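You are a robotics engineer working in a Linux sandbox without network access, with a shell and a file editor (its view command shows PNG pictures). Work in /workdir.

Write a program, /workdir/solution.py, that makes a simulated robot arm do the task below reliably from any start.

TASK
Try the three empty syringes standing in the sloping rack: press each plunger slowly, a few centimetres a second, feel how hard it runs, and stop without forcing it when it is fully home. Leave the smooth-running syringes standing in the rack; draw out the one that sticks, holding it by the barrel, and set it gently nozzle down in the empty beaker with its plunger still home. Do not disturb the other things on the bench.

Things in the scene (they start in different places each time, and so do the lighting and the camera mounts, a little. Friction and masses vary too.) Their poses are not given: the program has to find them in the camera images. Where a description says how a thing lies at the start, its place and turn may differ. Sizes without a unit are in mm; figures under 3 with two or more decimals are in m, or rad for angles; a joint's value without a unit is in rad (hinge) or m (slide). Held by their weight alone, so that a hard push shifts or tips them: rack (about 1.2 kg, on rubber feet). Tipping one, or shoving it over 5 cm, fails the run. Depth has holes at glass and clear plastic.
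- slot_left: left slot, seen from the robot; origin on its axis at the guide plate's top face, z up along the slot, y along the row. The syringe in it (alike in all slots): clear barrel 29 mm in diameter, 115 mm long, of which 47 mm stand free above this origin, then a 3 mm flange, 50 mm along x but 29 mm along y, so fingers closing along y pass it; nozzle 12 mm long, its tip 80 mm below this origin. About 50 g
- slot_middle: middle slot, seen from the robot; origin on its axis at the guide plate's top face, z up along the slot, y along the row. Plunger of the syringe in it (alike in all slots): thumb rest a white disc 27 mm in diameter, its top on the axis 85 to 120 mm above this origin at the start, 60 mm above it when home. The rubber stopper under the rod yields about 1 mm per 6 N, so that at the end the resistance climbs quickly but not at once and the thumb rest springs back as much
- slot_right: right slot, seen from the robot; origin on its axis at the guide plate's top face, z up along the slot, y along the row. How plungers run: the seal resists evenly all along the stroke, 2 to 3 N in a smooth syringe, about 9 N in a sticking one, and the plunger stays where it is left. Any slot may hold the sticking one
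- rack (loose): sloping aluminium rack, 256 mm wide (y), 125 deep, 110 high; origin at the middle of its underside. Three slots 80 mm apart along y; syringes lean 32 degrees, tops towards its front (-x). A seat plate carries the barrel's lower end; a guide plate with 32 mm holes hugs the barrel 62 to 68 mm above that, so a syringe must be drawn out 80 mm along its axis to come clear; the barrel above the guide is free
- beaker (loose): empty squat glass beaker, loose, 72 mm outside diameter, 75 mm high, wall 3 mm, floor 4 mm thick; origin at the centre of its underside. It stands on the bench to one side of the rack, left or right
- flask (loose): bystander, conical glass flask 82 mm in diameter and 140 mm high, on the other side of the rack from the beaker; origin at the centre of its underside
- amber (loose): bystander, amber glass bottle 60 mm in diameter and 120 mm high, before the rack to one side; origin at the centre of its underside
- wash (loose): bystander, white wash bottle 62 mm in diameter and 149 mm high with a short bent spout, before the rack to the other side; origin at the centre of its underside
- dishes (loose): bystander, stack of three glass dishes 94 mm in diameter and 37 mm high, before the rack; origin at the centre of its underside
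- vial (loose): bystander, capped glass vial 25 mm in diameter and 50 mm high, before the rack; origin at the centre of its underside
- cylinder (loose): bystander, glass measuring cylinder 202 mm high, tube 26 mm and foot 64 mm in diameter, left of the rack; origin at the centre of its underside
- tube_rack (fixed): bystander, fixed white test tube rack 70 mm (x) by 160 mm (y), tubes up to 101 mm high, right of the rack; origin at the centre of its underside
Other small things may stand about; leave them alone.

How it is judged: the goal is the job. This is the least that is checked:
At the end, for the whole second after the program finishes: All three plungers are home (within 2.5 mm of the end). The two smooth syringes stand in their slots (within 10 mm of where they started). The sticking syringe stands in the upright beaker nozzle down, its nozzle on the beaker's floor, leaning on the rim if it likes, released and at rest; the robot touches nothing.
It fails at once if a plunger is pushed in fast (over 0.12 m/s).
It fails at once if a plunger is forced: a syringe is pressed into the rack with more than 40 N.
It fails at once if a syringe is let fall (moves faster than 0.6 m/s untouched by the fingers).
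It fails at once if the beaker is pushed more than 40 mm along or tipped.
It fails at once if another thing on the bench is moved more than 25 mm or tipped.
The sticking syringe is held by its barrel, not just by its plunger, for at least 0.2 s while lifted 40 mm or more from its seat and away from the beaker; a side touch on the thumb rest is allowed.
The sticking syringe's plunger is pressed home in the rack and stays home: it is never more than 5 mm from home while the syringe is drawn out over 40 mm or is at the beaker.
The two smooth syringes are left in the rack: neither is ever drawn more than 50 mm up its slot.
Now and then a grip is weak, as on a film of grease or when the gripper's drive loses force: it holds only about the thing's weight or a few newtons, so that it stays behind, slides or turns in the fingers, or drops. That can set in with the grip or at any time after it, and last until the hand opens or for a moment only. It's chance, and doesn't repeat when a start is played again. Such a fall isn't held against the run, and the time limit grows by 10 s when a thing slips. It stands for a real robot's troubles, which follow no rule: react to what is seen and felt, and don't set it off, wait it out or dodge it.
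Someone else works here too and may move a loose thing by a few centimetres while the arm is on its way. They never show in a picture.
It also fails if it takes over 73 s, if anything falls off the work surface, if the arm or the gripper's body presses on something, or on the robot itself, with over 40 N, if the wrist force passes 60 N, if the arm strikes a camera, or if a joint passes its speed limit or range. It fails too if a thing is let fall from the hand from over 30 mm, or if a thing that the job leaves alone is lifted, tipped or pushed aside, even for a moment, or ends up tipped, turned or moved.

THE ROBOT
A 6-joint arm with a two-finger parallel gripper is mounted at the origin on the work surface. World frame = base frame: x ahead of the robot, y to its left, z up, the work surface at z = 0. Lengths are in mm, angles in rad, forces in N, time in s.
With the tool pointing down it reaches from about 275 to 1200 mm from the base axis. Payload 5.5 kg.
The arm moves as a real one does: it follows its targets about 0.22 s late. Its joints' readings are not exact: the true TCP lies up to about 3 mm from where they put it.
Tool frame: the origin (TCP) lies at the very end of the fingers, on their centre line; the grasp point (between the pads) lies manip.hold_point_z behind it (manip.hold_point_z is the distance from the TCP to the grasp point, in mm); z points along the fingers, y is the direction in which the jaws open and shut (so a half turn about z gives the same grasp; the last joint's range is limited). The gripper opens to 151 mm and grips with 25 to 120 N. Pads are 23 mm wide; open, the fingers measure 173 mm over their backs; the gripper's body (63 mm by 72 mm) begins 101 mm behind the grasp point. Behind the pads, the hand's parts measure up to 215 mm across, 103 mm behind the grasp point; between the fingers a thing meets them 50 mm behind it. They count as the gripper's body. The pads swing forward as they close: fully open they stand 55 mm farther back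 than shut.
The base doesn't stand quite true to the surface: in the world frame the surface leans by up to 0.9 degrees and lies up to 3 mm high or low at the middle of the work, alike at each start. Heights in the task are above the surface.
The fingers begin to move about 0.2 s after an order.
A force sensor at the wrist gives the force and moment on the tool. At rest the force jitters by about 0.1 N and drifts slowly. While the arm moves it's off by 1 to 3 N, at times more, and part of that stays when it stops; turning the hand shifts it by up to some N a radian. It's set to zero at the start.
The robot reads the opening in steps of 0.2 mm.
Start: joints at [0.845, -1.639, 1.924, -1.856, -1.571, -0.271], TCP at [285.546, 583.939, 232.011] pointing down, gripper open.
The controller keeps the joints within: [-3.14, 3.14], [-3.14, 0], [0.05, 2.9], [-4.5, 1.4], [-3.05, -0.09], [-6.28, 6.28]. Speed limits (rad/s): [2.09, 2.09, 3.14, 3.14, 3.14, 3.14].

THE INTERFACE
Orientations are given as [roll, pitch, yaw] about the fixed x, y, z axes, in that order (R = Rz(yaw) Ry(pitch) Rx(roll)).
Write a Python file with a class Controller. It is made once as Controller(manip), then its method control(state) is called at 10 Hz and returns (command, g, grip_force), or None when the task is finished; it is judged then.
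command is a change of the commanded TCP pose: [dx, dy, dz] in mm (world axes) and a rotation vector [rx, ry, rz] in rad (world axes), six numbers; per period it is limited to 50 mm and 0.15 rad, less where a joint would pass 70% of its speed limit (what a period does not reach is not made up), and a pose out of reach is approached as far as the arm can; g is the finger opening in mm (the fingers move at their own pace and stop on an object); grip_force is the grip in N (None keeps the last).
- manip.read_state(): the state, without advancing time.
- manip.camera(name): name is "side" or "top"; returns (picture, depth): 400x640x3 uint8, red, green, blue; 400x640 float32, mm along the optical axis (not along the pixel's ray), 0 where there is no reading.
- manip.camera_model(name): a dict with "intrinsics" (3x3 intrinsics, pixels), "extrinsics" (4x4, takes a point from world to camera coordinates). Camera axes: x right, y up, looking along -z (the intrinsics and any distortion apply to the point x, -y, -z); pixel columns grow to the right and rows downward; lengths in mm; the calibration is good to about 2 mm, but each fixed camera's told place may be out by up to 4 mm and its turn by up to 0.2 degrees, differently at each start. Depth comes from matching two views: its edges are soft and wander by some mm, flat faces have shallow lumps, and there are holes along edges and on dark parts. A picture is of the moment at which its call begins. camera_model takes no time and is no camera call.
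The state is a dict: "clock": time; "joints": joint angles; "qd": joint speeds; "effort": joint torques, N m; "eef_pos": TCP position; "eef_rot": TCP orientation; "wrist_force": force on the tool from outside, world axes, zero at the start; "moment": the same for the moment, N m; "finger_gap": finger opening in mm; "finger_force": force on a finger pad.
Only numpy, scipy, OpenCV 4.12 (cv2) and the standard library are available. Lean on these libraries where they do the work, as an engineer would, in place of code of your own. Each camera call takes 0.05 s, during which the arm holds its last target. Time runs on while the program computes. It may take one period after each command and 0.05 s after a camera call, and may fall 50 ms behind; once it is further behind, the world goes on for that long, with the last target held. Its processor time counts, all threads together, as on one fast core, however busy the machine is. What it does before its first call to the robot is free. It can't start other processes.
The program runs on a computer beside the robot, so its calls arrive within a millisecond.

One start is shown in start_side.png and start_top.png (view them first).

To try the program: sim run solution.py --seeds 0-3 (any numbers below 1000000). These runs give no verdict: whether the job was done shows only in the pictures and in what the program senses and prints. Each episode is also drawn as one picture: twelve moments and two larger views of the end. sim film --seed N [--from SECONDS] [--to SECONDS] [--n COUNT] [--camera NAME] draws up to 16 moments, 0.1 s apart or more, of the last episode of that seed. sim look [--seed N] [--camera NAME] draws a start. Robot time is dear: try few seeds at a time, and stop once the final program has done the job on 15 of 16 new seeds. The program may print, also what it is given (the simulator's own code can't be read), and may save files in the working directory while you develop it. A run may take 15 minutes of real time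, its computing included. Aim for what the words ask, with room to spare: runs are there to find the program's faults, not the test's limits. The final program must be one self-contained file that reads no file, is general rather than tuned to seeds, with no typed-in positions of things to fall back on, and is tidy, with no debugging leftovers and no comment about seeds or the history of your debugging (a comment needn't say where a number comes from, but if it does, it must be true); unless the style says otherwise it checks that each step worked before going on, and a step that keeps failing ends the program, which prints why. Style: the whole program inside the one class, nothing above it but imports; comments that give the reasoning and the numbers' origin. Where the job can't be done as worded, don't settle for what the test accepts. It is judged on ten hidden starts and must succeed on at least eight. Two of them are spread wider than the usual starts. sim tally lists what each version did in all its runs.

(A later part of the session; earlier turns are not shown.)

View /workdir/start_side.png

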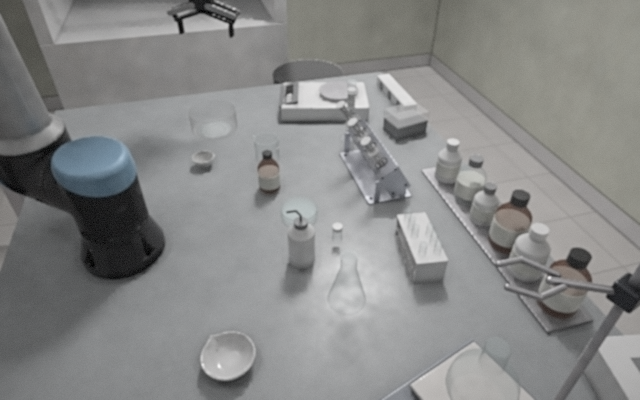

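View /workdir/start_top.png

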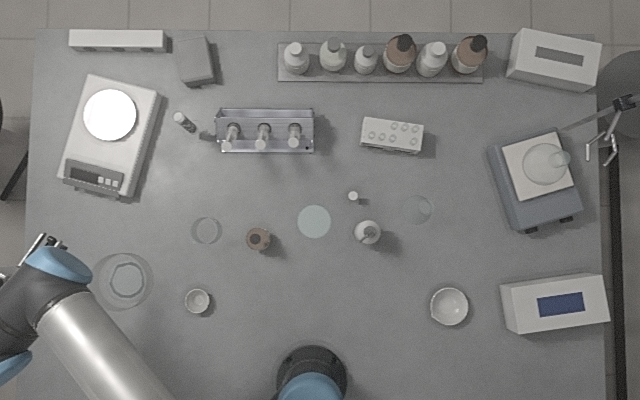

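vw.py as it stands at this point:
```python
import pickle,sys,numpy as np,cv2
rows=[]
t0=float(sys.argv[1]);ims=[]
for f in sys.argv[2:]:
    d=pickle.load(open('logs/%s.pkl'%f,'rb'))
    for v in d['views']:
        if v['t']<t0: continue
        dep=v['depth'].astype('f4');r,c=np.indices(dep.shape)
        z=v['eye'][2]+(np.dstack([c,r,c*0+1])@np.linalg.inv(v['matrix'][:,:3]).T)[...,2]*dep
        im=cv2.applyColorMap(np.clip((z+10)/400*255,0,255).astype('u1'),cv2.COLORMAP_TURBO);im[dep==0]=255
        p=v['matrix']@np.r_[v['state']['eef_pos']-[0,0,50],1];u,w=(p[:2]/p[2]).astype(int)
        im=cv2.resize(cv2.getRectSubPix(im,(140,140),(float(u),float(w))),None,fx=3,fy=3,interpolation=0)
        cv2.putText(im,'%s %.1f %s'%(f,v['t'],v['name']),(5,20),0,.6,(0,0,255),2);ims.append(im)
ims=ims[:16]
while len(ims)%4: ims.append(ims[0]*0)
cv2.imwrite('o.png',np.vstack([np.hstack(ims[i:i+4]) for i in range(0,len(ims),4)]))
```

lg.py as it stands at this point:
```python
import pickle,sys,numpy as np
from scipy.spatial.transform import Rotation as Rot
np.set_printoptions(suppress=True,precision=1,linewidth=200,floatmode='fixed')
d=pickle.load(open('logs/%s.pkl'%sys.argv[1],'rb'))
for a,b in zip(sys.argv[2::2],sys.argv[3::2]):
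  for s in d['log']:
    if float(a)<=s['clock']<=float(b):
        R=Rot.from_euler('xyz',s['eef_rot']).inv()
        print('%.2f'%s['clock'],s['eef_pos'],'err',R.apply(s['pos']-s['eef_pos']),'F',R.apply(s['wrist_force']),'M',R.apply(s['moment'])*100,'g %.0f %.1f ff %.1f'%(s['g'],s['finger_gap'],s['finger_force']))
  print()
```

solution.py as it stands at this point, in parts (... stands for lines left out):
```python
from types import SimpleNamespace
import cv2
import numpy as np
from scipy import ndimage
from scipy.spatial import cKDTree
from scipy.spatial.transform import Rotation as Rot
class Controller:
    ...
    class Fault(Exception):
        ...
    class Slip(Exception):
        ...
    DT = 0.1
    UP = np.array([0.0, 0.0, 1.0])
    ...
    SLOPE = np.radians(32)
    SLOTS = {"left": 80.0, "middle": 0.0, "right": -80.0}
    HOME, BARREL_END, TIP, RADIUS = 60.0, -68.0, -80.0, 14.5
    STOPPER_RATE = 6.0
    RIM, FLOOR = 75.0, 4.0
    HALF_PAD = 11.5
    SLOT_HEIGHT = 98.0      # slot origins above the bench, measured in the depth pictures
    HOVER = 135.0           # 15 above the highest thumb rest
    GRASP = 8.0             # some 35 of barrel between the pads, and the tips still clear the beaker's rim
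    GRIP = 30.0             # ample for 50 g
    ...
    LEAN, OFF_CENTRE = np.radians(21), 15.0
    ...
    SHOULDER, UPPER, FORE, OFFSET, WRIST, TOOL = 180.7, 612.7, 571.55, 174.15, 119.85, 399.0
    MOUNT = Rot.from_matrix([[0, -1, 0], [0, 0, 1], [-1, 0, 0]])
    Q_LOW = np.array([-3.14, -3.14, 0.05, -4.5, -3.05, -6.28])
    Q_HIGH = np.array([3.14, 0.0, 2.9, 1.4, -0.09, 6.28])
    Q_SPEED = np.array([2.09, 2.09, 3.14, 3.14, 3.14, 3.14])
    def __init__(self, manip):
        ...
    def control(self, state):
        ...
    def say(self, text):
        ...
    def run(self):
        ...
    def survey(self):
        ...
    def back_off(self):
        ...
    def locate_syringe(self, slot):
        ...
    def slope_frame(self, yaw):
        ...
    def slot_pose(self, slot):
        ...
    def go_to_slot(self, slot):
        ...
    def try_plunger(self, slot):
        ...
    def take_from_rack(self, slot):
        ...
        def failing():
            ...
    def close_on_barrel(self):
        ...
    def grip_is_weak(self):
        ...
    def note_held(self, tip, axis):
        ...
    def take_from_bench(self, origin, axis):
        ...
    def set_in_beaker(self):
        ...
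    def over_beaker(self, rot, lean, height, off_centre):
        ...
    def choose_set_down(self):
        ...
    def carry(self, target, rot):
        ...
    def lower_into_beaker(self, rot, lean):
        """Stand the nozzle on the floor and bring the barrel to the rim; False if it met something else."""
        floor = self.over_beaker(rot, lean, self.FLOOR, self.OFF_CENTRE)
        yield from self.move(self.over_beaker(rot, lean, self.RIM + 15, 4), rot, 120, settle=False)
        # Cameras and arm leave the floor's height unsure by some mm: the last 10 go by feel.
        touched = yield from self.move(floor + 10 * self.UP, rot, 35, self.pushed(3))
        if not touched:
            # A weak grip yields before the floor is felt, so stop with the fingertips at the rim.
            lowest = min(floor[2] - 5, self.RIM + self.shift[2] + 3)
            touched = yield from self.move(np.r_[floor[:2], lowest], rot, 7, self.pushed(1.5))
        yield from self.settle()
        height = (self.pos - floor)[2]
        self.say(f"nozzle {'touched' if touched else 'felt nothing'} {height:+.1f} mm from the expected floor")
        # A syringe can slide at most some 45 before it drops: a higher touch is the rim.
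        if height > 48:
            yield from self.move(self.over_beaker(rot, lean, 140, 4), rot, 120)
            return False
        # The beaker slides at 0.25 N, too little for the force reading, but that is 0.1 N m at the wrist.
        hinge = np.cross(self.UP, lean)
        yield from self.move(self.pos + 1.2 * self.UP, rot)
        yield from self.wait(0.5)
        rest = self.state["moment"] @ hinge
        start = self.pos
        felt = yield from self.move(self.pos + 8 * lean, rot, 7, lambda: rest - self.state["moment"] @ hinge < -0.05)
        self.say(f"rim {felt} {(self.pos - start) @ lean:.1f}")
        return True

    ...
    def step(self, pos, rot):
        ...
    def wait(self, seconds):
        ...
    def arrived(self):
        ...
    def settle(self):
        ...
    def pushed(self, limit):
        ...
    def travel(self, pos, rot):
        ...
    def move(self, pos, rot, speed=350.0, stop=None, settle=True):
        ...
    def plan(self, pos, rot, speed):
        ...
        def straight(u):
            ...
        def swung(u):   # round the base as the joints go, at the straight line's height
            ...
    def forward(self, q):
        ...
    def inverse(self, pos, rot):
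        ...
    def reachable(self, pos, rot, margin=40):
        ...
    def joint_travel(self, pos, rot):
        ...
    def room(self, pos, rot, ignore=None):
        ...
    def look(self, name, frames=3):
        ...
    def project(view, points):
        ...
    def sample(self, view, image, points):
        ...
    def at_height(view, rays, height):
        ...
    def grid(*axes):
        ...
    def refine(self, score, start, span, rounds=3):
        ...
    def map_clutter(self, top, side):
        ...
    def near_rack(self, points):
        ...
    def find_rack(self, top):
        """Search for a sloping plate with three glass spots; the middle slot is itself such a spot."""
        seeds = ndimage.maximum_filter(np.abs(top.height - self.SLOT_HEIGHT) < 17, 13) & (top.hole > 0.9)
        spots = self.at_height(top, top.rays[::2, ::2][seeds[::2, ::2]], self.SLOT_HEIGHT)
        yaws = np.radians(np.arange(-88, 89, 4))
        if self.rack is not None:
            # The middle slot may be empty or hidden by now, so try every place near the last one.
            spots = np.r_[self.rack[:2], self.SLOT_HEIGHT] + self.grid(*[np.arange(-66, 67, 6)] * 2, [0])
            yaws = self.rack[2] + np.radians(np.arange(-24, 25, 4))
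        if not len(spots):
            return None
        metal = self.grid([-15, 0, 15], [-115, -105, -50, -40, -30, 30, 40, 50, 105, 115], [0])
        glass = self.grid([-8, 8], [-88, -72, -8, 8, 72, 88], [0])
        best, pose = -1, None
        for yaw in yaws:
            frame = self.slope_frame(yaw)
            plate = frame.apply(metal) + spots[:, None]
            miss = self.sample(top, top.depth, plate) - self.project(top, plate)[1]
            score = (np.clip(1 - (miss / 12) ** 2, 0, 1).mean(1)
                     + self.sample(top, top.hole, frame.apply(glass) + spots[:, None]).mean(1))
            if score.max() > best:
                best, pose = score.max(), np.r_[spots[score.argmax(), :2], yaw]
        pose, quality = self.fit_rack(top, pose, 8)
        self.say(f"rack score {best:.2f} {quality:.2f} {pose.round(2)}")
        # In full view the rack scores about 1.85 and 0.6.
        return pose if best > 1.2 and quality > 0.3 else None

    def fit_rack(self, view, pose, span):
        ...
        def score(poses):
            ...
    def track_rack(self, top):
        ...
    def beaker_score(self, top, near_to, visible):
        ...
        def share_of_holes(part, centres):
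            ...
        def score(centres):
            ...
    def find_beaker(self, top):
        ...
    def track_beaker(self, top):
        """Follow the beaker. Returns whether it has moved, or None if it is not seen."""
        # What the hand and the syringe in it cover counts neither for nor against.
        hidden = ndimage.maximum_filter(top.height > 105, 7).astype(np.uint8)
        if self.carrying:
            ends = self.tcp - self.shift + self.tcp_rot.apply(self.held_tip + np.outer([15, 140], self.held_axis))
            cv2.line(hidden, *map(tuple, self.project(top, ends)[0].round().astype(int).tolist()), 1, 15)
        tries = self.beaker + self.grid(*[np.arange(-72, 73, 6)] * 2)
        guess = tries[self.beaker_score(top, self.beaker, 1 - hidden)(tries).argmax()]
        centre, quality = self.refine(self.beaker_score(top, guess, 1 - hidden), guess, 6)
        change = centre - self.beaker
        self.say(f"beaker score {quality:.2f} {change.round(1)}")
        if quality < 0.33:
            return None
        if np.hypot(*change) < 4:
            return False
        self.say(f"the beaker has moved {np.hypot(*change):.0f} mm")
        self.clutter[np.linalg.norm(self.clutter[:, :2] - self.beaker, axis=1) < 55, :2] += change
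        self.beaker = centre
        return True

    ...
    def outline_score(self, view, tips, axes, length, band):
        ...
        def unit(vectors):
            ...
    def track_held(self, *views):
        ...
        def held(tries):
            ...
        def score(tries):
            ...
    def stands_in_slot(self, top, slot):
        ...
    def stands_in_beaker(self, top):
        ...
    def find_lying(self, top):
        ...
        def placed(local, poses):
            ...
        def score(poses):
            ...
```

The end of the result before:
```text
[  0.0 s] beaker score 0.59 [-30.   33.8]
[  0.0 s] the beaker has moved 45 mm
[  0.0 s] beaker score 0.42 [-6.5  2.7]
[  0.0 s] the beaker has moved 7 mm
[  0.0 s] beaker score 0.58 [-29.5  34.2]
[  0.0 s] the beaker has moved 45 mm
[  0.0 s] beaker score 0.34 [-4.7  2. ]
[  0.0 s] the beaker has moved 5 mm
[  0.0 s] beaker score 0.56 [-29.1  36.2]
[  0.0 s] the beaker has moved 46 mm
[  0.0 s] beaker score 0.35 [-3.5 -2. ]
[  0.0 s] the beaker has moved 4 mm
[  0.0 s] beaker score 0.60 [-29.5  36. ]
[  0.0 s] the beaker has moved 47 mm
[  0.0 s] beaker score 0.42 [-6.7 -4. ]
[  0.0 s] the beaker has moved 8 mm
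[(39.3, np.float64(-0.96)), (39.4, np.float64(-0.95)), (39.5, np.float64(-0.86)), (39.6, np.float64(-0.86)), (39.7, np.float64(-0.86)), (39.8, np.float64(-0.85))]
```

```bash
cd /workdir; python3 - <<'E'
s=open('solution.py').read()
s=s.replace('lambda: rest - self.state["moment"] @ hinge < -0.05','lambda: self.state["moment"] @ hinge > rest + 0.05').replace("if quality < 0.33:","if quality < 0.4:")
open('solution.py','w').write(s)
E
cat > inj.txt <<'E'
    MODE=None
    def step(s,pos,rot):
        c,g,f=super().step(pos,rot)
        t=s.state['clock']
        if s.MODE=='stay':
            if getattr(s,'_t0',None) is not None and t<s._t0+1.0: g=33.
        if s.MODE=='drop' and getattr(s,'_t1',None) is not None and t<s._t1+.4: g=50.
        return c,g,f
    def note_held(s,tip,axis):
        if not hasattr(s,'_t0'):
            s._t0=s.state['clock']
            if s.MODE=='slide':
                s.GRASP=8.0; tip=tip+22*axis
        super().note_held(tip,axis)
    def survey(s):
        super().survey()
        if s.MODE=='slide': s.GRASP=30.0
        if s.MODE=='stay': s.rack=s.rack+[25,-25,.1]; s.beaker=s.beaker+[-30,25]
    def carry(s,target,rot):
        if s.MODE=='drop' and not hasattr(s,'_t1'):
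            yield from s.move(s.pos+[0,0,50],s.rot)
            t=s.pos.copy(); t[:2]=s.DROP(s.beaker)
            yield from s.move(t,rot)
            s._t1=s.state['clock']
            yield from s.wait(1.5)
        yield from super().carry(target,rot)
E
mk(){ cat solution.py tail.txt inj.txt > $1.py; printf "$2\n" >> $1.py; }
mk d1 "    MODE='stay'"; mk d2 "    MODE='slide'"; mk d3 "    MODE='drop'\n    DROP=staticmethod(lambda b:[b[0]+110,b[1]*1.1] if b[0]<450 else [b[0]-130,b[1]*1.0])"
sim run d1.py --seeds 5-5; sim run d2.py --seeds 6-6 | grep -v "rack score"; sim run d3.py --seeds 7-8| grep -v "rack score"
```

```text
seed 5: ran (51.15 s)
  peaks (forces smoothed over 0.04 s; joint_speed as a share of its limit): {'wrist_N': 18.97, 'joint_speed': 0.49}
  printed:
    /workdir/logs/12712.pkl
    [  0.0 s] rack score 1.84 0.64 [ 5.2403e+02 -7.3100e+00  7.0000e-02]
    [  3.8 s] rack score 1.81 0.65 [ 5.2389e+02 -7.0500e+00  7.0000e-02]
    [  3.8 s] the rack has moved 36 mm and -6 degrees
    [  5.0 s] rack score 1.87 0.64 [ 5.2377e+02 -7.2600e+00  7.0000e-02]
    [  9.4 s] left plunger runs at 2.9 N and is home (-1.0 mm from where expected)
    [ 10.6 s] rack score 1.92 0.64 [ 5.2377e+02 -7.2700e+00  6.0000e-02]
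    [ 14.8 s] middle plunger runs at 1.9 N and is home (+0.5 mm from where expected)
    [ 16.1 s] rack score 1.91 0.63 [ 5.2377e+02 -7.2600e+00  7.0000e-02]
    [ 20.6 s] right plunger runs at 9.0 N and is home (-1.1 mm from where expected)
    [ 20.6 s] the right syringe sticks
    [ 21.1 s] rack score 1.89 0.63 [ 5.2377e+02 -7.2700e+00  6.0000e-02]
    [ 27.8 s] the grip failed while drawing the syringe out
    [ 29.9 s] beaker score 0.60 [ 30.  -25.3]
    [ 29.9 s] the beaker has moved 39 mm
    [ 29.9 s] thumb pixels 0
    [ 29.9 s] rack score 1.91 0.63 [ 5.2503e+02 -7.4700e+00  6.0000e-02]
    [ 29.9 s] the syringe is seen: rack
    [ 30.7 s] rack score 1.89 0.63 [ 5.2505e+02 -7.7700e+00  6.0000e-02]
    [ 40.2 s] held [-0.02  0.05] 0.81 0.81
    [ 40.2 s] beaker score 0.57 [0.5 0.9]
    [ 45.3 s] nozzle touched +1.0 mm from the expected floor
    [ 46.8 s] rim True 3.9
    [ 49.7 s] beaker score 0.35 [-0.5  0.2]
    [ 49.7 s] thumb pixels 46
    [ 49.7 s] the syringe is seen: beaker
seed 5 drawn, picture: /workdir/pics/film_21_5.png
1 run
seed 6: ran (45.58 s, 0.33 s of it while the program computed)
  peaks (forces smoothed over 0.04 s; joint_speed as a share of its limit): {'wrist_N': 17.83, 'joint_speed': 0.49}
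  printed:
    /workdir/logs/16580.pkl
    [  9.2 s] left plunger runs at 9.0 N and is home (-2.2 mm from where expected)
    [ 14.3 s] middle plunger runs at 2.1 N and is home (+1.8 mm from where expected)
    [ 19.9 s] right plunger runs at 2.9 N and is home (+0.4 mm from where expected)
    [ 19.9 s] the left syringe sticks
    [ 32.9 s] held [-0.07 22.7 ] 0.56 0.32
    [ 32.9 s] the syringe has slid 23 mm and turned -4 degrees in the fingers
    [ 32.9 s] beaker score 0.62 [-0.2 -1.1]
    [ 34.3 s] held [-0.01  0.  ] 0.55 0.54
    [ 34.3 s] beaker score 0.62 [ 0.2 -0.9]
    [ 39.7 s] nozzle touched -1.5 mm from the expected floor
    [ 41.2 s] rim True 4.0
    [ 44.1 s] beaker score 0.39 [0. 0.]
    [ 44.1 s] thumb pixels 37
    [ 44.1 s] the syringe is seen: beaker
seed 6 drawn, picture: /workdir/pics/film_22_6.png
1 run
seed 7: ran (66.76 s, 0.26 s of it while the program computed)
  peaks (forces smoothed over 0.04 s; joint_speed as a share of its limit): {'wrist_N': 22.76, 'joint_speed': 0.48}
  printed:
    /workdir/logs/99003.pkl
    [  7.9 s] left plunger runs at 1.9 N and is home (-1.2 mm from where expected)
    [ 13.6 s] middle plunger runs at 8.7 N and is home (-1.2 mm from where expected)
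    [ 19.2 s] right plunger runs at 3.0 N and is home (-0.1 mm from where expected)
    [ 19.2 s] the middle syringe sticks
    [ 30.7 s] the syringe dropped from the fingers
    [ 31.0 s] beaker score 0.62 [-2.7 -0.5]
    [ 31.0 s] thumb pixels 0
    [ 31.0 s] lying [205.86 786.32   2.82] 0.34 -691.3 -3.0
    [ 33.5 s] beaker score 0.62 [-2.7 -0.5]
    [ 33.5 s] thumb pixels 0
    [ 33.5 s] lying [464.84 269.94   2.65] 0.93 14.3 -5.4
    [ 33.5 s] the syringe is seen: bench
    [ 46.7 s] held [-0.12  2.35] 0.57 0.50
    [ 46.7 s] beaker score 0.29 [-2.2 -8.9]
    [ 48.2 s] beaker score 0.54 [-0.7 -7.5]
    [ 48.2 s] the beaker has moved 8 mm
    [ 50.1 s] held [-0.13  3.  ] 0.57 0.43
    [ 50.1 s] the syringe has slid 3 mm and turned -8 degrees in the fingers
    [ 50.1 s] beaker score 0.33 [-1.3  1.4]
    [ 51.6 s] beaker score 0.54 [ 0.2 -0.2]
    [ 54.2 s] held [ 0.07 -6.35] 0.43 0.40
    [ 54.2 s] beaker score 0.41 [-1.5 -1.3]
    [ 60.5 s] nozzle touched -7.4 mm from the expected floor
    [ 62.4 s] rim False 8.0
    [ 65.3 s] beaker score 0.40 [-1.8  0. ]
    [ 65.3 s] thumb pixels 41
    [ 65.3 s] the syringe is seen: beaker
seed 8: ran (56.39 s, 0.24 s of it while the program computed)
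  peaks (forces smoothed over 0.04 s; joint_speed as a share of its limit): {'wrist_N': 41.99, 'joint_speed': 0.46}
  printed:
    /workdir/logs/19062.pkl
    [  8.1 s] left plunger runs at 8.8 N and is home (-1.1 mm from where expected)
    [ 13.5 s] middle plunger runs at 2.0 N and is home (+1.0 mm from where expected)
    [ 18.9 s] right plunger runs at 3.0 N and is home (+0.5 mm from where expected)
    [ 18.9 s] the left syringe sticks
    [ 31.0 s] the syringe dropped from the fingers
    [ 31.3 s] beaker score 0.59 [0.2 0. ]
    [ 31.3 s] thumb pixels 0
    [ 31.3 s] lying [177.19 253.88   2.71] 0.65 11.5 6.4
    [ 31.3 s] the syringe is seen: bench
    [ 44.8 s] held [-0.03 -3.  ] 0.37 0.36
    [ 44.8 s] beaker score 0.48 [-0.7 -1.8]
    [ 50.1 s] nozzle touched -0.8 mm from the expected floor
    [ 52.0 s] rim True 6.5
    [ 54.9 s] beaker score 0.35 [ 0.  -0.2]
    [ 54.9 s] thumb pixels 59
    [ 54.9 s] the syringe is seen: beaker
seed 7 drawn, picture: /workdir/pics/film_24_7.png
seed 8 drawn, picture: /workdir/pics/film_24_8.png
2 run
```

View /workdir/pics/film_24_8.png

```bash
cd /workdir; python3 vw.py 30 99003 19062; python3 lg.py 19062 31.3 45 | awk 'NR%2==0'; python3 lg.py 99003 37 43 | awk 'NR%2==0'
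```

View /workdir/o.png

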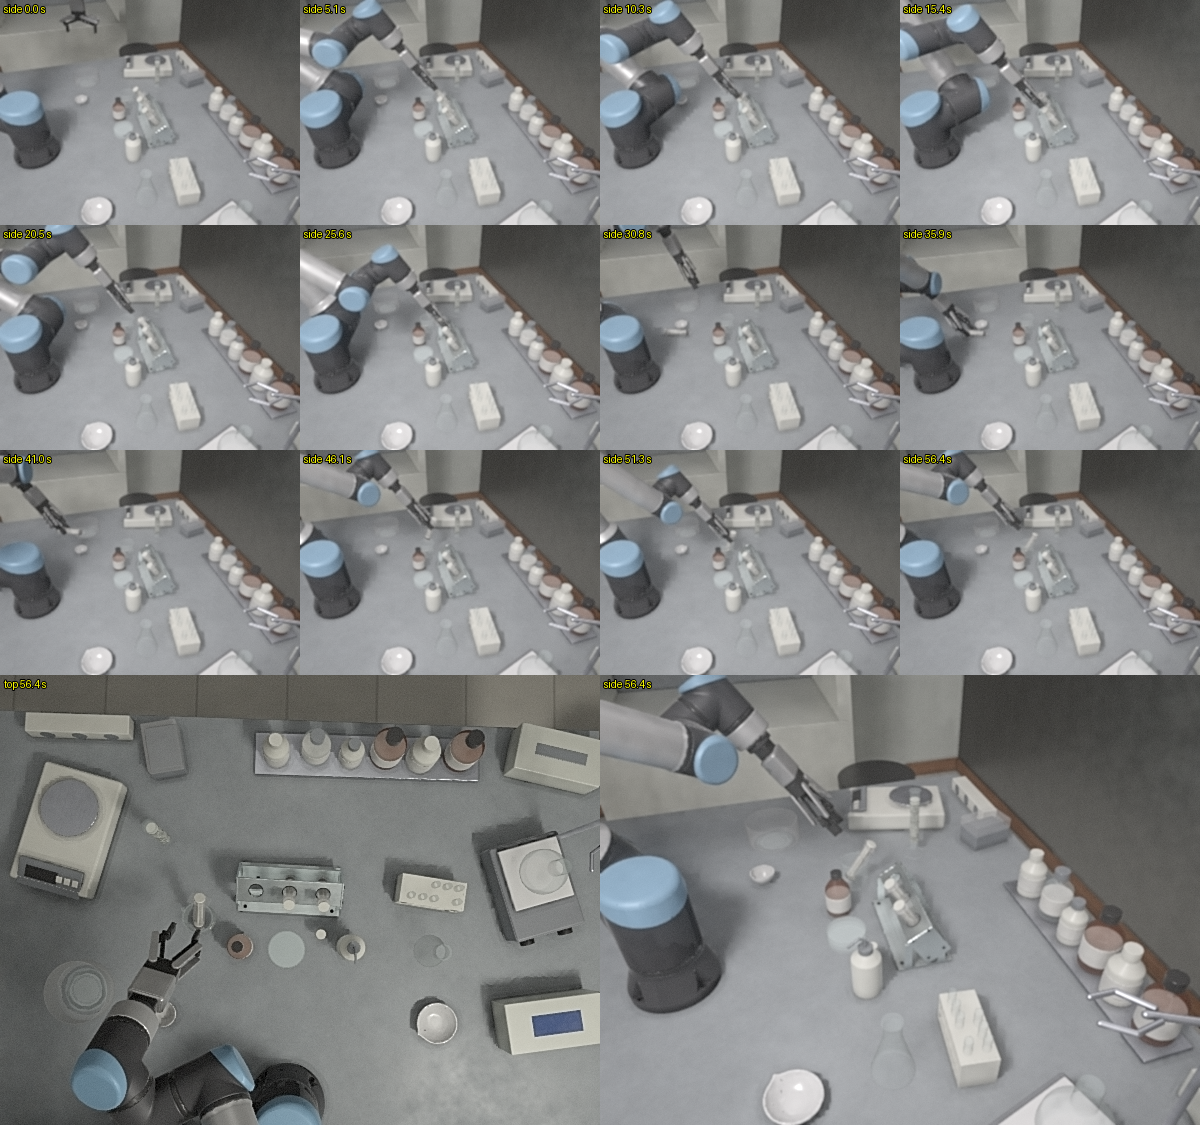

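```text
Traceback (most recent call last):
  File "/workdir/vw.py", line 5, in <module>
    d=pickle.load(open('logs/%s.pkl'%f,'rb'))
ModuleNotFoundError: No module named 'program'
Traceback (most recent call last):
  File "/workdir/lg.py", line 4, in <module>
    d=pickle.load(open('logs/%s.pkl'%sys.argv[1],'rb'))
ModuleNotFoundError: No module named 'program'
Traceback (most recent call last):
  File "/workdir/lg.py", line 4, in <module>
    d=pickle.load(open('logs/%s.pkl'%sys.argv[1],'rb'))
ModuleNotFoundError: No module named 'program'
```

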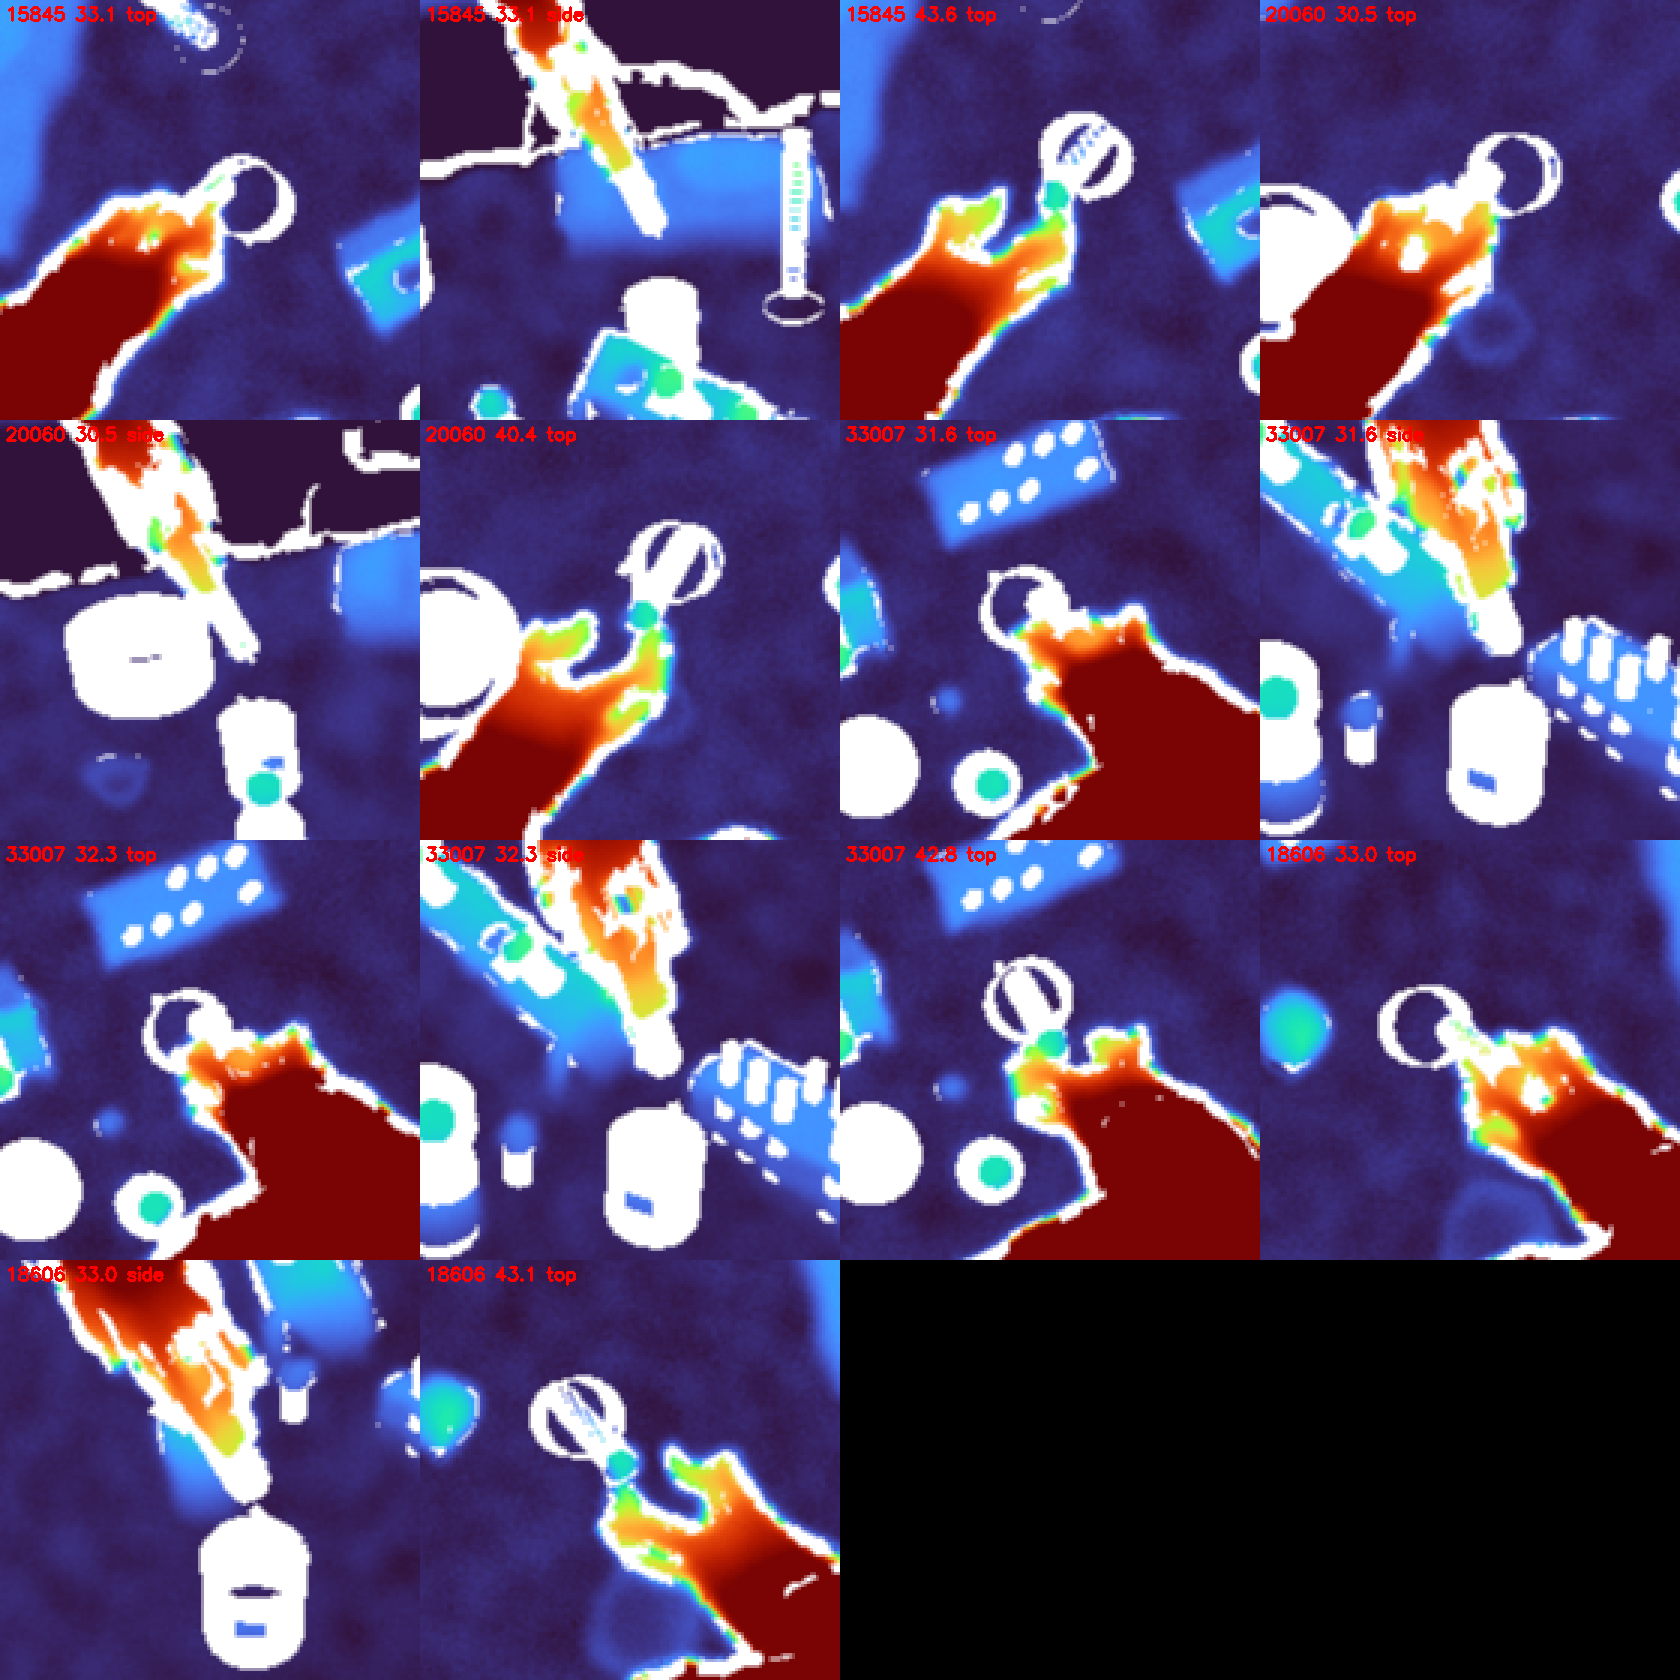

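```bash
cd /workdir; cat > program.py <<'E'
from solution import Controller
E
sed -i "s/s._said.append((s.state\['clock'\],t))/s._said.append((s.state['clock'],str(t)))/" tail.txt
python3 vw.py 30 99003 19062; python3 lg.py 19062 34.5 41 ; python3 lg.py 99003 37 43 | awk 'NR%2==0'
```

View /workdir/o.png

```text
34.59 [139.9 274.1  41.6] err [ 0.1  0.2 14.6] F [-0.4 -0.8  0.3] M [   0.1 -171.9   -1.4] g 48 48.0 ff 0.0
34.69 [142.5 272.8  37.0] err [ 0.1  0.1 12.9] F [-0.6 -0.8 -0.2] M [  -0.3 -171.9   -0.6] g 48 48.0 ff 0.0
34.79 [144.7 271.7  33.3] err [ 0.1  0.0 12.3] F [-0.7 -1.0 -0.4] M [  -1.3 -173.1    0.4] g 48 48.0 ff 0.0
34.89 [146.7 270.8  30.0] err [ 0.0  0.1 12.0] F [-0.8 -0.8 -0.3] M [  -1.1 -172.1    0.7] g 48 48.0 ff 0.0
34.99 [148.6 269.9  26.7] err [ 0.0  0.0 11.9] F [-0.7 -0.6 -0.2] M [  -1.4 -172.1    0.8] g 48 48.0 ff 0.0
35.09 [150.5 269.1  23.6] err [ 0.0  0.1 11.8] F [-0.6 -0.5  0.1] M [  -0.9 -172.8    0.2] g 48 48.0 ff 0.0
35.19 [152.4 268.2  20.4] err [0.0 0.1 8.0] F [-1.0 -0.3 -0.2] M [  -1.0 -172.6   -1.2] g 48 48.0 ff 0.0
35.29 [154.2 267.4  17.4] err [0.0 0.0 4.4] F [-0.3 -0.7 -0.2] M [  -0.5 -173.9   -0.9] g 48 48.0 ff 0.0
35.39 [155.3 266.8  15.3] err [ 0.0 -0.1  2.0] F [-0.6 -0.6 -0.1] M [  -1.1 -172.9   -0.2] g 48 48.0 ff 0.0
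35.49 [155.9 266.5  14.4] err [ 0.0 -0.1  0.9] F [-0.5 -0.8 -0.0] M [  -0.6 -172.6   -0.2] g 48 48.0 ff 0.0
35.59 [156.2 266.4  14.0] err [ 0.0 -0.0  1.1] F [-0.4 -0.6 -0.0] M [  -0.3 -172.9    1.3] g 48 48.0 ff 0.0
35.69 [156.3 266.4  13.8] err [-0.0 -0.0  1.7] F [-0.7 -0.5 -0.1] M [  -1.0 -171.4   -1.2] g 48 48.0 ff 0.0
35.79 [156.5 266.3  13.4] err [ 0.0 -0.0  2.1] F [-0.4 -0.6 -0.1] M [  -1.0 -172.9    0.2] g 48 48.0 ff 0.0
35.89 [156.8 266.2  13.0] err [-0.0  0.0  2.3] F [-0.2 -0.8  0.0] M [  -1.3 -174.5    1.4] g 48 48.0 ff 0.0
35.99 [157.1 266.0  12.4] err [ 0.0 -0.0  2.4] F [-0.4 -0.8  0.0] M [   1.8 -172.4   -0.1] g 48 48.0 ff 0.0
36.09 [157.5 265.8  11.7] err [ 0.0 -0.0  2.5] F [-0.5 -0.6 -0.1] M [   1.3 -173.5    0.3] g 48 48.0 ff 0.0
36.19 [157.9 265.7  11.1] err [ 0.0 -0.0  2.5] F [-0.6 -0.7 -0.0] M [  -1.0 -173.2   -0.1] g 48 48.0 ff 0.0
36.29 [158.3 265.5  10.4] err [ 0.0 -0.0  2.5] F [-0.4 -0.5 -0.2] M [  -0.4 -174.8   -0.1] g 48 48.0 ff 0.0
36.39 [158.7 265.3   9.8] err [-0.0  0.0  2.5] F [-0.4 -0.6  0.0] M [  -1.0 -173.6   -0.6] g 48 48.0 ff 0.0
36.49 [159.1 265.1   9.1] err [ 0.0 -0.0  2.5] F [-0.7 -0.7  0.0] M [   0.2 -173.2   -1.3] g 48 48.0 ff 0.0
36.59 [159.5 264.9   8.4] err [ 0.0 -0.0  2.5] F [-0.6 -0.6  0.0] M [  -1.2 -172.5    0.3] g 48 48.0 ff 0.0
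36.69 [159.8 264.8   7.8] err [ 0.0 -0.0  2.5] F [-0.6 -0.5  0.2] M [  -0.1 -172.9   -0.6] g 48 48.0 ff 0.0
36.79 [160.2 264.6   7.1] err [-0.0  0.0  2.5] F [-0.5 -0.7 -0.1] M [  -0.7 -173.1   -0.0] g 48 48.0 ff 0.0
36.89 [160.6 264.4   6.4] err [0.0 0.0 2.5] F [-0.7 -0.6 -0.2] M [  -0.7 -173.3    0.2] g 48 48.0 ff 0.0
36.99 [161.0 264.2   5.8] err [ 0.0 -0.0  2.5] F [-0.5 -0.6 -0.1] M [  -0.5 -171.8    0.3] g 48 48.0 ff 0.0
37.09 [161.4 264.0   5.1] err [ 0.0 -0.0  2.5] F [-0.6 -0.6 -0.1] M [  -1.3 -172.9    0.2] g 48 48.0 ff 0.0
37.19 [161.8 263.9   4.5] err [0.0 0.0 2.5] F [-0.2 -0.5 -0.1] M [   0.0 -172.9   -0.2] g 48 48.0 ff 0.0
37.29 [162.2 263.8   3.8] err [0.0 0.0 0.0] F [-1.7  2.3 -9.3] M [-101.5 -225.2   -3.6] g 48 48.0 ff 3.6
37.39 [162.5 264.0   3.5] err [-0.0  0.3 -3.4] F [ -1.5  15.4 -40.3] M [-635.0 -248.3  -16.6] g 48 48.0 ff 16.7
37.49 [162.4 264.0   3.7] err [ 0.0  0.2 -6.2] F [ -1.2  11.2 -25.7] M [-460.6 -222.0  -12.2] g 48 48.0 ff 10.7
37.59 [161.7 264.0   4.6] err [ 0.0 -0.0 -5.1] F [-0.6 -0.6  0.1] M [  -0.6 -172.9    0.3] g 46 48.0 ff 0.0
37.69 [160.7 264.5   6.3] err [ 0.0 -0.0 -3.0] F [-0.7 -1.1 -0.1] M [  -0.4 -173.8    1.0] g 45 48.0 ff 0.0
37.79 [159.9 264.9   7.7] err [ 0.0  0.0 -1.4] F [-0.7 -0.7 -0.2] M [  -0.3 -173.1   -2.4] g 44 48.0 ff 0.0
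37.89 [159.5 265.1   8.3] err [-0.0  0.0 -0.6] F [-0.6 -0.6  0.0] M [  -0.2 -173.2    0.1] g 42 46.5 ff 0.0
37.99 [159.4 265.1   8.6] err [-0.0  0.0 -0.3] F [-0.6 -0.6  0.0] M [  -0.9 -172.4    0.5] g 40 44.9 ff 0.0
38.09 [159.3 265.1   8.8] err [ 0.0  0.0 -0.1] F [-0.5 -0.7 -0.0] M [  -1.1 -174.6    1.1] g 39 43.6 ff 0.0
38.19 [159.2 265.1   8.8] err [-0.0  0.0 -0.1] F [-0.5 -0.6  0.2] M [  -1.4 -172.7    0.1] g 38 42.0 ff 0.0
38.29 [159.2 265.2   8.8] err [-0.0  0.0 -0.0] F [-0.6 -0.7  0.1] M [   0.0 -172.6    0.1] g 36 40.5 ff 0.0
38.39 [159.2 265.2   8.8] err [-0.0 -0.0 -0.0] F [-0.6 -0.7  0.2] M [  -0.2 -172.3    0.3] g 34 39.0 ff 0.0
38.49 [159.2 265.2   8.9] err [-0.0 -0.0 -0.0] F [-0.5 -0.7  0.1] M [  -0.5 -173.0    1.3] g 33 37.4 ff 0.0
38.59 [159.2 265.2   8.9] err [ 0.0 -0.0 -0.0] F [-0.6 -0.7  0.2] M [   0.0 -173.7   -0.0] g 32 36.1 ff 0.0
38.69 [159.2 265.2   8.8] err [ 0.0 -0.0 -0.0] F [-0.6 -0.7  0.1] M [   0.2 -173.3   -0.5] g 30 34.6 ff 0.0
38.79 [159.2 265.2   8.9] err [ 0.0  0.0 -0.0] F [-0.5 -0.6  0.1] M [  -2.3 -172.8   -1.0] g 28 33.0 ff 0.0
38.89 [159.2 265.2   8.9] err [-0.0 -0.0 -0.0] F [-0.6 -0.6  0.2] M [   0.2 -173.0    0.9] g 27 31.5 ff 0.0
38.99 [159.2 265.2   8.9] err [ 0.0 -0.0 -0.7] F [-0.5 -0.6 -0.0] M [   0.7 -172.9   -0.9] g 0 30.0 ff 0.0
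39.09 [159.2 265.2   8.9] err [-0.0  0.0 -0.7] F [-0.2 -0.8 -0.1] M [   3.6 -164.1   -0.9] g 0 28.6 ff 4.8
39.19 [159.1 265.3   9.1] err [-0.0  0.0 -0.4] F [-0.8 -0.7  0.4] M [   0.4 -180.6   -0.6] g 0 27.6 ff 20.3
39.29 [159.0 265.3   9.3] err [ 0.0 -0.0 -0.2] F [-0.8 -0.6  0.4] M [   0.3 -182.6   -0.8] g 0 26.9 ff 30.0
39.39 [158.9 265.3   9.3] err [ 0.0 -0.0 -0.1] F [-0.9 -0.6  0.4] M [   0.7 -185.6   -0.6] g 0 26.9 ff 30.0
39.49 [158.9 265.3   9.4] err [ 3.7 -0.0 -5.7] F [-0.9 -0.6  0.4] M [  -2.1 -185.3   -0.3] g 0 26.9 ff 30.0
39.59 [158.8 265.2   9.6] err [  7.2  -0.1 -11.1] F [-1.1 -0.6  0.8] M [   0.4 -189.4   -0.3] g 0 26.9 ff 30.0
39.69 [158.8 265.2  12.0] err [  9.5  -0.2 -14.6] F [-1.0 -0.8  0.6] M [   0.3 -189.9    0.0] g 0 26.9 ff 30.0
39.79 [158.8 265.2  16.6] err [ 10.1  -0.1 -15.5] F [-1.4 -0.5  0.6] M [  -0.6 -187.1   -0.1] g 0 26.9 ff 30.0
39.89 [158.9 265.3  22.3] err [ 13.1   0.0 -20.2] F [-1.6 -1.0  0.8] M [  -0.2 -186.1   -0.4] g 0 26.9 ff 30.0
39.99 [158.9 265.4  28.4] err [ 19.0   0.1 -29.2] F [-1.3 -0.7  1.2] M [   0.1 -189.5    0.4] g 0 26.9 ff 30.0
40.09 [158.9 265.4  36.3] err [ 26.9   0.1 -41.4] F [-0.6 -0.7  1.3] M [  -1.2 -192.7   -0.6] g 0 26.9 ff 30.0
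40.19 [158.9 265.5  48.0] err [ 35.8   0.2 -55.2] F [-1.0 -0.4  1.2] M [  -1.6 -195.0   -1.2] g 0 26.9 ff 30.0
40.29 [159.1 265.9  64.4] err [ 39.2   0.6 -60.2] F [-1.8 -0.7  1.9] M [  -1.7 -195.7   -0.3] g 0 26.9 ff 30.0
40.39 [159.3 266.4  85.8] err [ 36.7   1.2 -56.4] F [-1.6 -1.4  1.7] M [   0.6 -187.4   -1.1] g 0 26.9 ff 30.0
40.49 [159.5 266.8 108.7] err [ 30.3   1.6 -46.6] F [-0.4 -0.6  0.1] M [   1.4 -179.4    0.9] g 0 26.9 ff 30.0
40.59 [159.5 266.8 129.6] err [ 22.0   1.5 -33.8] F [-0.2 -0.1  0.1] M [   1.0 -176.5   -0.6] g 0 26.9 ff 30.0
40.69 [159.3 266.5 146.4] err [ 17.9  -0.3 -18.2] F [ 0.1 -0.8  0.4] M [  -1.4 -174.5    0.7] g 0 26.9 ff 30.0
40.79 [159.4 266.1 158.2] err [21.4 -3.7 -5.3] F [-0.3 -0.5  0.3] M [  -2.8 -182.3   -0.3] g 0 26.9 ff 30.0
40.89 [161.3 265.5 165.3] err [25.8 -6.9  2.7] F [-1.3 -0.8 -0.4] M [  -8.2 -190.2   -0.5] g 0 26.9 ff 30.0
40.99 [166.7 264.6 169.7] err [ 28.5 -10.0   6.6] F [-1.3 -0.8 -0.1] M [ -17.6 -189.2   -0.3] g 0 26.9 ff 30.0

37.16 [422.8 296.0  56.1] err [-0.0  0.4 24.4] F [0.6 0.5 0.4] M [   0.1 -172.8    0.4] g 48 48.0 ff 0.0
37.36 [430.9 291.3  41.5] err [ 0.1  0.1 14.6] F [ 0.3 -0.3  0.3] M [  -0.4 -173.3   -0.4] g 48 48.0 ff 0.0
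37.56 [435.6 288.8  33.4] err [ 0.0  0.0 12.3] F [-0.4  0.6  0.2] M [  -0.4 -173.4    1.2] g 48 48.0 ff 0.0
37.76 [439.4 286.8  26.8] err [ 0.0  0.0 11.9] F [ 0.1 -0.2 -0.2] M [  -2.1 -173.4   -0.6] g 48 48.0 ff 0.0
37.96 [443.1 284.8  20.4] err [0.0 0.0 8.1] F [-0.2  0.5 -0.4] M [   0.6 -172.9   -0.9] g 48 48.0 ff 0.0
38.16 [445.9 283.2  15.4] err [ 0.0 -0.0  2.1] F [ 0.0  0.4 -0.1] M [   1.8 -172.9   -0.0] g 48 48.0 ff 0.0
38.36 [446.8 282.8  14.0] err [ 0.0 -0.0  1.2] F [-0.0  0.3 -0.4] M [   0.9 -173.4    0.2] g 48 48.0 ff 0.0
38.56 [447.1 282.7  13.5] err [ 0.0 -0.0  2.1] F [-0.0  0.4 -0.1] M [   1.4 -173.4    0.6] g 48 48.0 ff 0.0
38.76 [447.7 282.4  12.4] err [-0.0  0.0  2.4] F [ 0.3  0.3 -0.2] M [   0.5 -174.0    0.4] g 48 48.0 ff 0.0
38.96 [448.5 282.0  11.1] err [-0.1  0.0  2.5] F [ 0.3  0.2 -1.6] M [  -6.0 -150.2   -2.4] g 48 48.0 ff 0.0
39.16 [449.2 281.6   9.8] err [-0.0  0.0  2.5] F [ 0.1 -0.2 -0.7] M [   3.7 -171.8    0.4] g 48 48.0 ff 0.0
39.36 [450.0 281.2   8.5] err [-0.0  0.0  2.5] F [-0.3  0.1 -0.7] M [   4.5 -173.0   -0.6] g 48 48.0 ff 0.0
39.56 [450.7 280.8   7.1] err [-0.0  0.0  2.5] F [-0.1  0.1 -0.2] M [   4.2 -173.8   -0.3] g 48 48.0 ff 0.0
39.76 [451.5 280.4   5.8] err [-0.0  0.0  2.5] F [ 0.1  0.5 -0.6] M [   4.9 -174.4    1.8] g 48 48.0 ff 0.0
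39.96 [452.2 280.0   4.5] err [-0.0  0.0  2.5] F [-0.2  0.4 -0.6] M [   4.9 -175.5    0.3] g 48 48.0 ff 0.0
40.16 [453.0 279.6   3.2] err [-0.0  0.0  2.5] F [-0.2  0.0 -0.3] M [   4.9 -174.6    0.6] g 48 48.0 ff 0.0
40.36 [453.8 279.2   1.8] err [0.0 0.0 0.0] F [-0.6  0.8 -3.4] M [  -4.1 -199.5   -1.1] g 48 48.0 ff 1.2
40.56 [453.9 279.2   1.5] err [ 0.1  0.1 -6.3] F [ -1.9   3.1 -11.8] M [ -97.7 -253.0   -4.8] g 48 48.0 ff 4.6
40.76 [452.3 279.9   4.3] err [ 0.0 -0.0 -3.0] F [-0.1  0.6  0.2] M [  -1.8 -172.4   -0.2] g 45 48.0 ff 0.0
40.96 [451.2 280.6   6.4] err [-0.0  0.0 -0.6] F [ 0.1  0.3 -0.0] M [  -0.8 -172.2    1.1] g 42 46.5 ff 0.0
41.16 [450.9 280.7   6.8] err [ 0.0 -0.0 -0.1] F [ 0.0  0.6 -0.0] M [  -0.1 -174.2    0.4] g 39 43.6 ff 0.0
41.36 [450.9 280.7   6.8] err [ 0.0 -0.0 -0.0] F [-0.1  0.5  0.0] M [   0.2 -172.6    0.9] g 36 40.5 ff 0.0
41.56 [450.9 280.7   6.9] err [0.0 0.0 0.0] F [-0.0  0.6 -0.1] M [   0.9 -174.7    1.0] g 33 37.4 ff 0.0
41.76 [450.9 280.7   6.9] err [ 0.0 -0.0 -0.0] F [0.0 0.5 0.0] M [  -0.2 -172.9   -0.2] g 30 34.6 ff 0.0
41.96 [450.9 280.7   6.9] err [ 0.0 -0.0  0.0] F [-0.0  0.5 -0.0] M [  -1.5 -173.8    1.1] g 27 31.5 ff 0.0
42.16 [450.9 280.7   6.9] err [-0.1  0.0 -0.6] F [ 0.4  0.6 -0.4] M [  -2.8 -157.8    0.8] g 0 28.6 ff 6.6
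42.36 [450.6 280.8   7.3] err [ 0.0 -0.0 -0.2] F [-0.3  0.7  0.3] M [  -0.7 -183.1    0.3] g 0 27.5 ff 30.5
42.56 [450.5 280.9   7.4] err [ 3.7 -0.0 -5.6] F [-0.4  0.5  0.3] M [  -1.4 -186.2   -0.1] g 0 27.5 ff 30.6
42.76 [450.4 280.8  10.0] err [  9.6  -0.1 -14.6] F [-0.7  0.1  0.5] M [  -1.4 -189.7    0.9] g 0 27.5 ff 30.6
42.96 [450.5 280.9  20.3] err [ 14.6  -0.0 -22.4] F [-0.3  0.5  0.8] M [  -0.6 -185.9    1.1] g 0 27.5 ff 30.6
```

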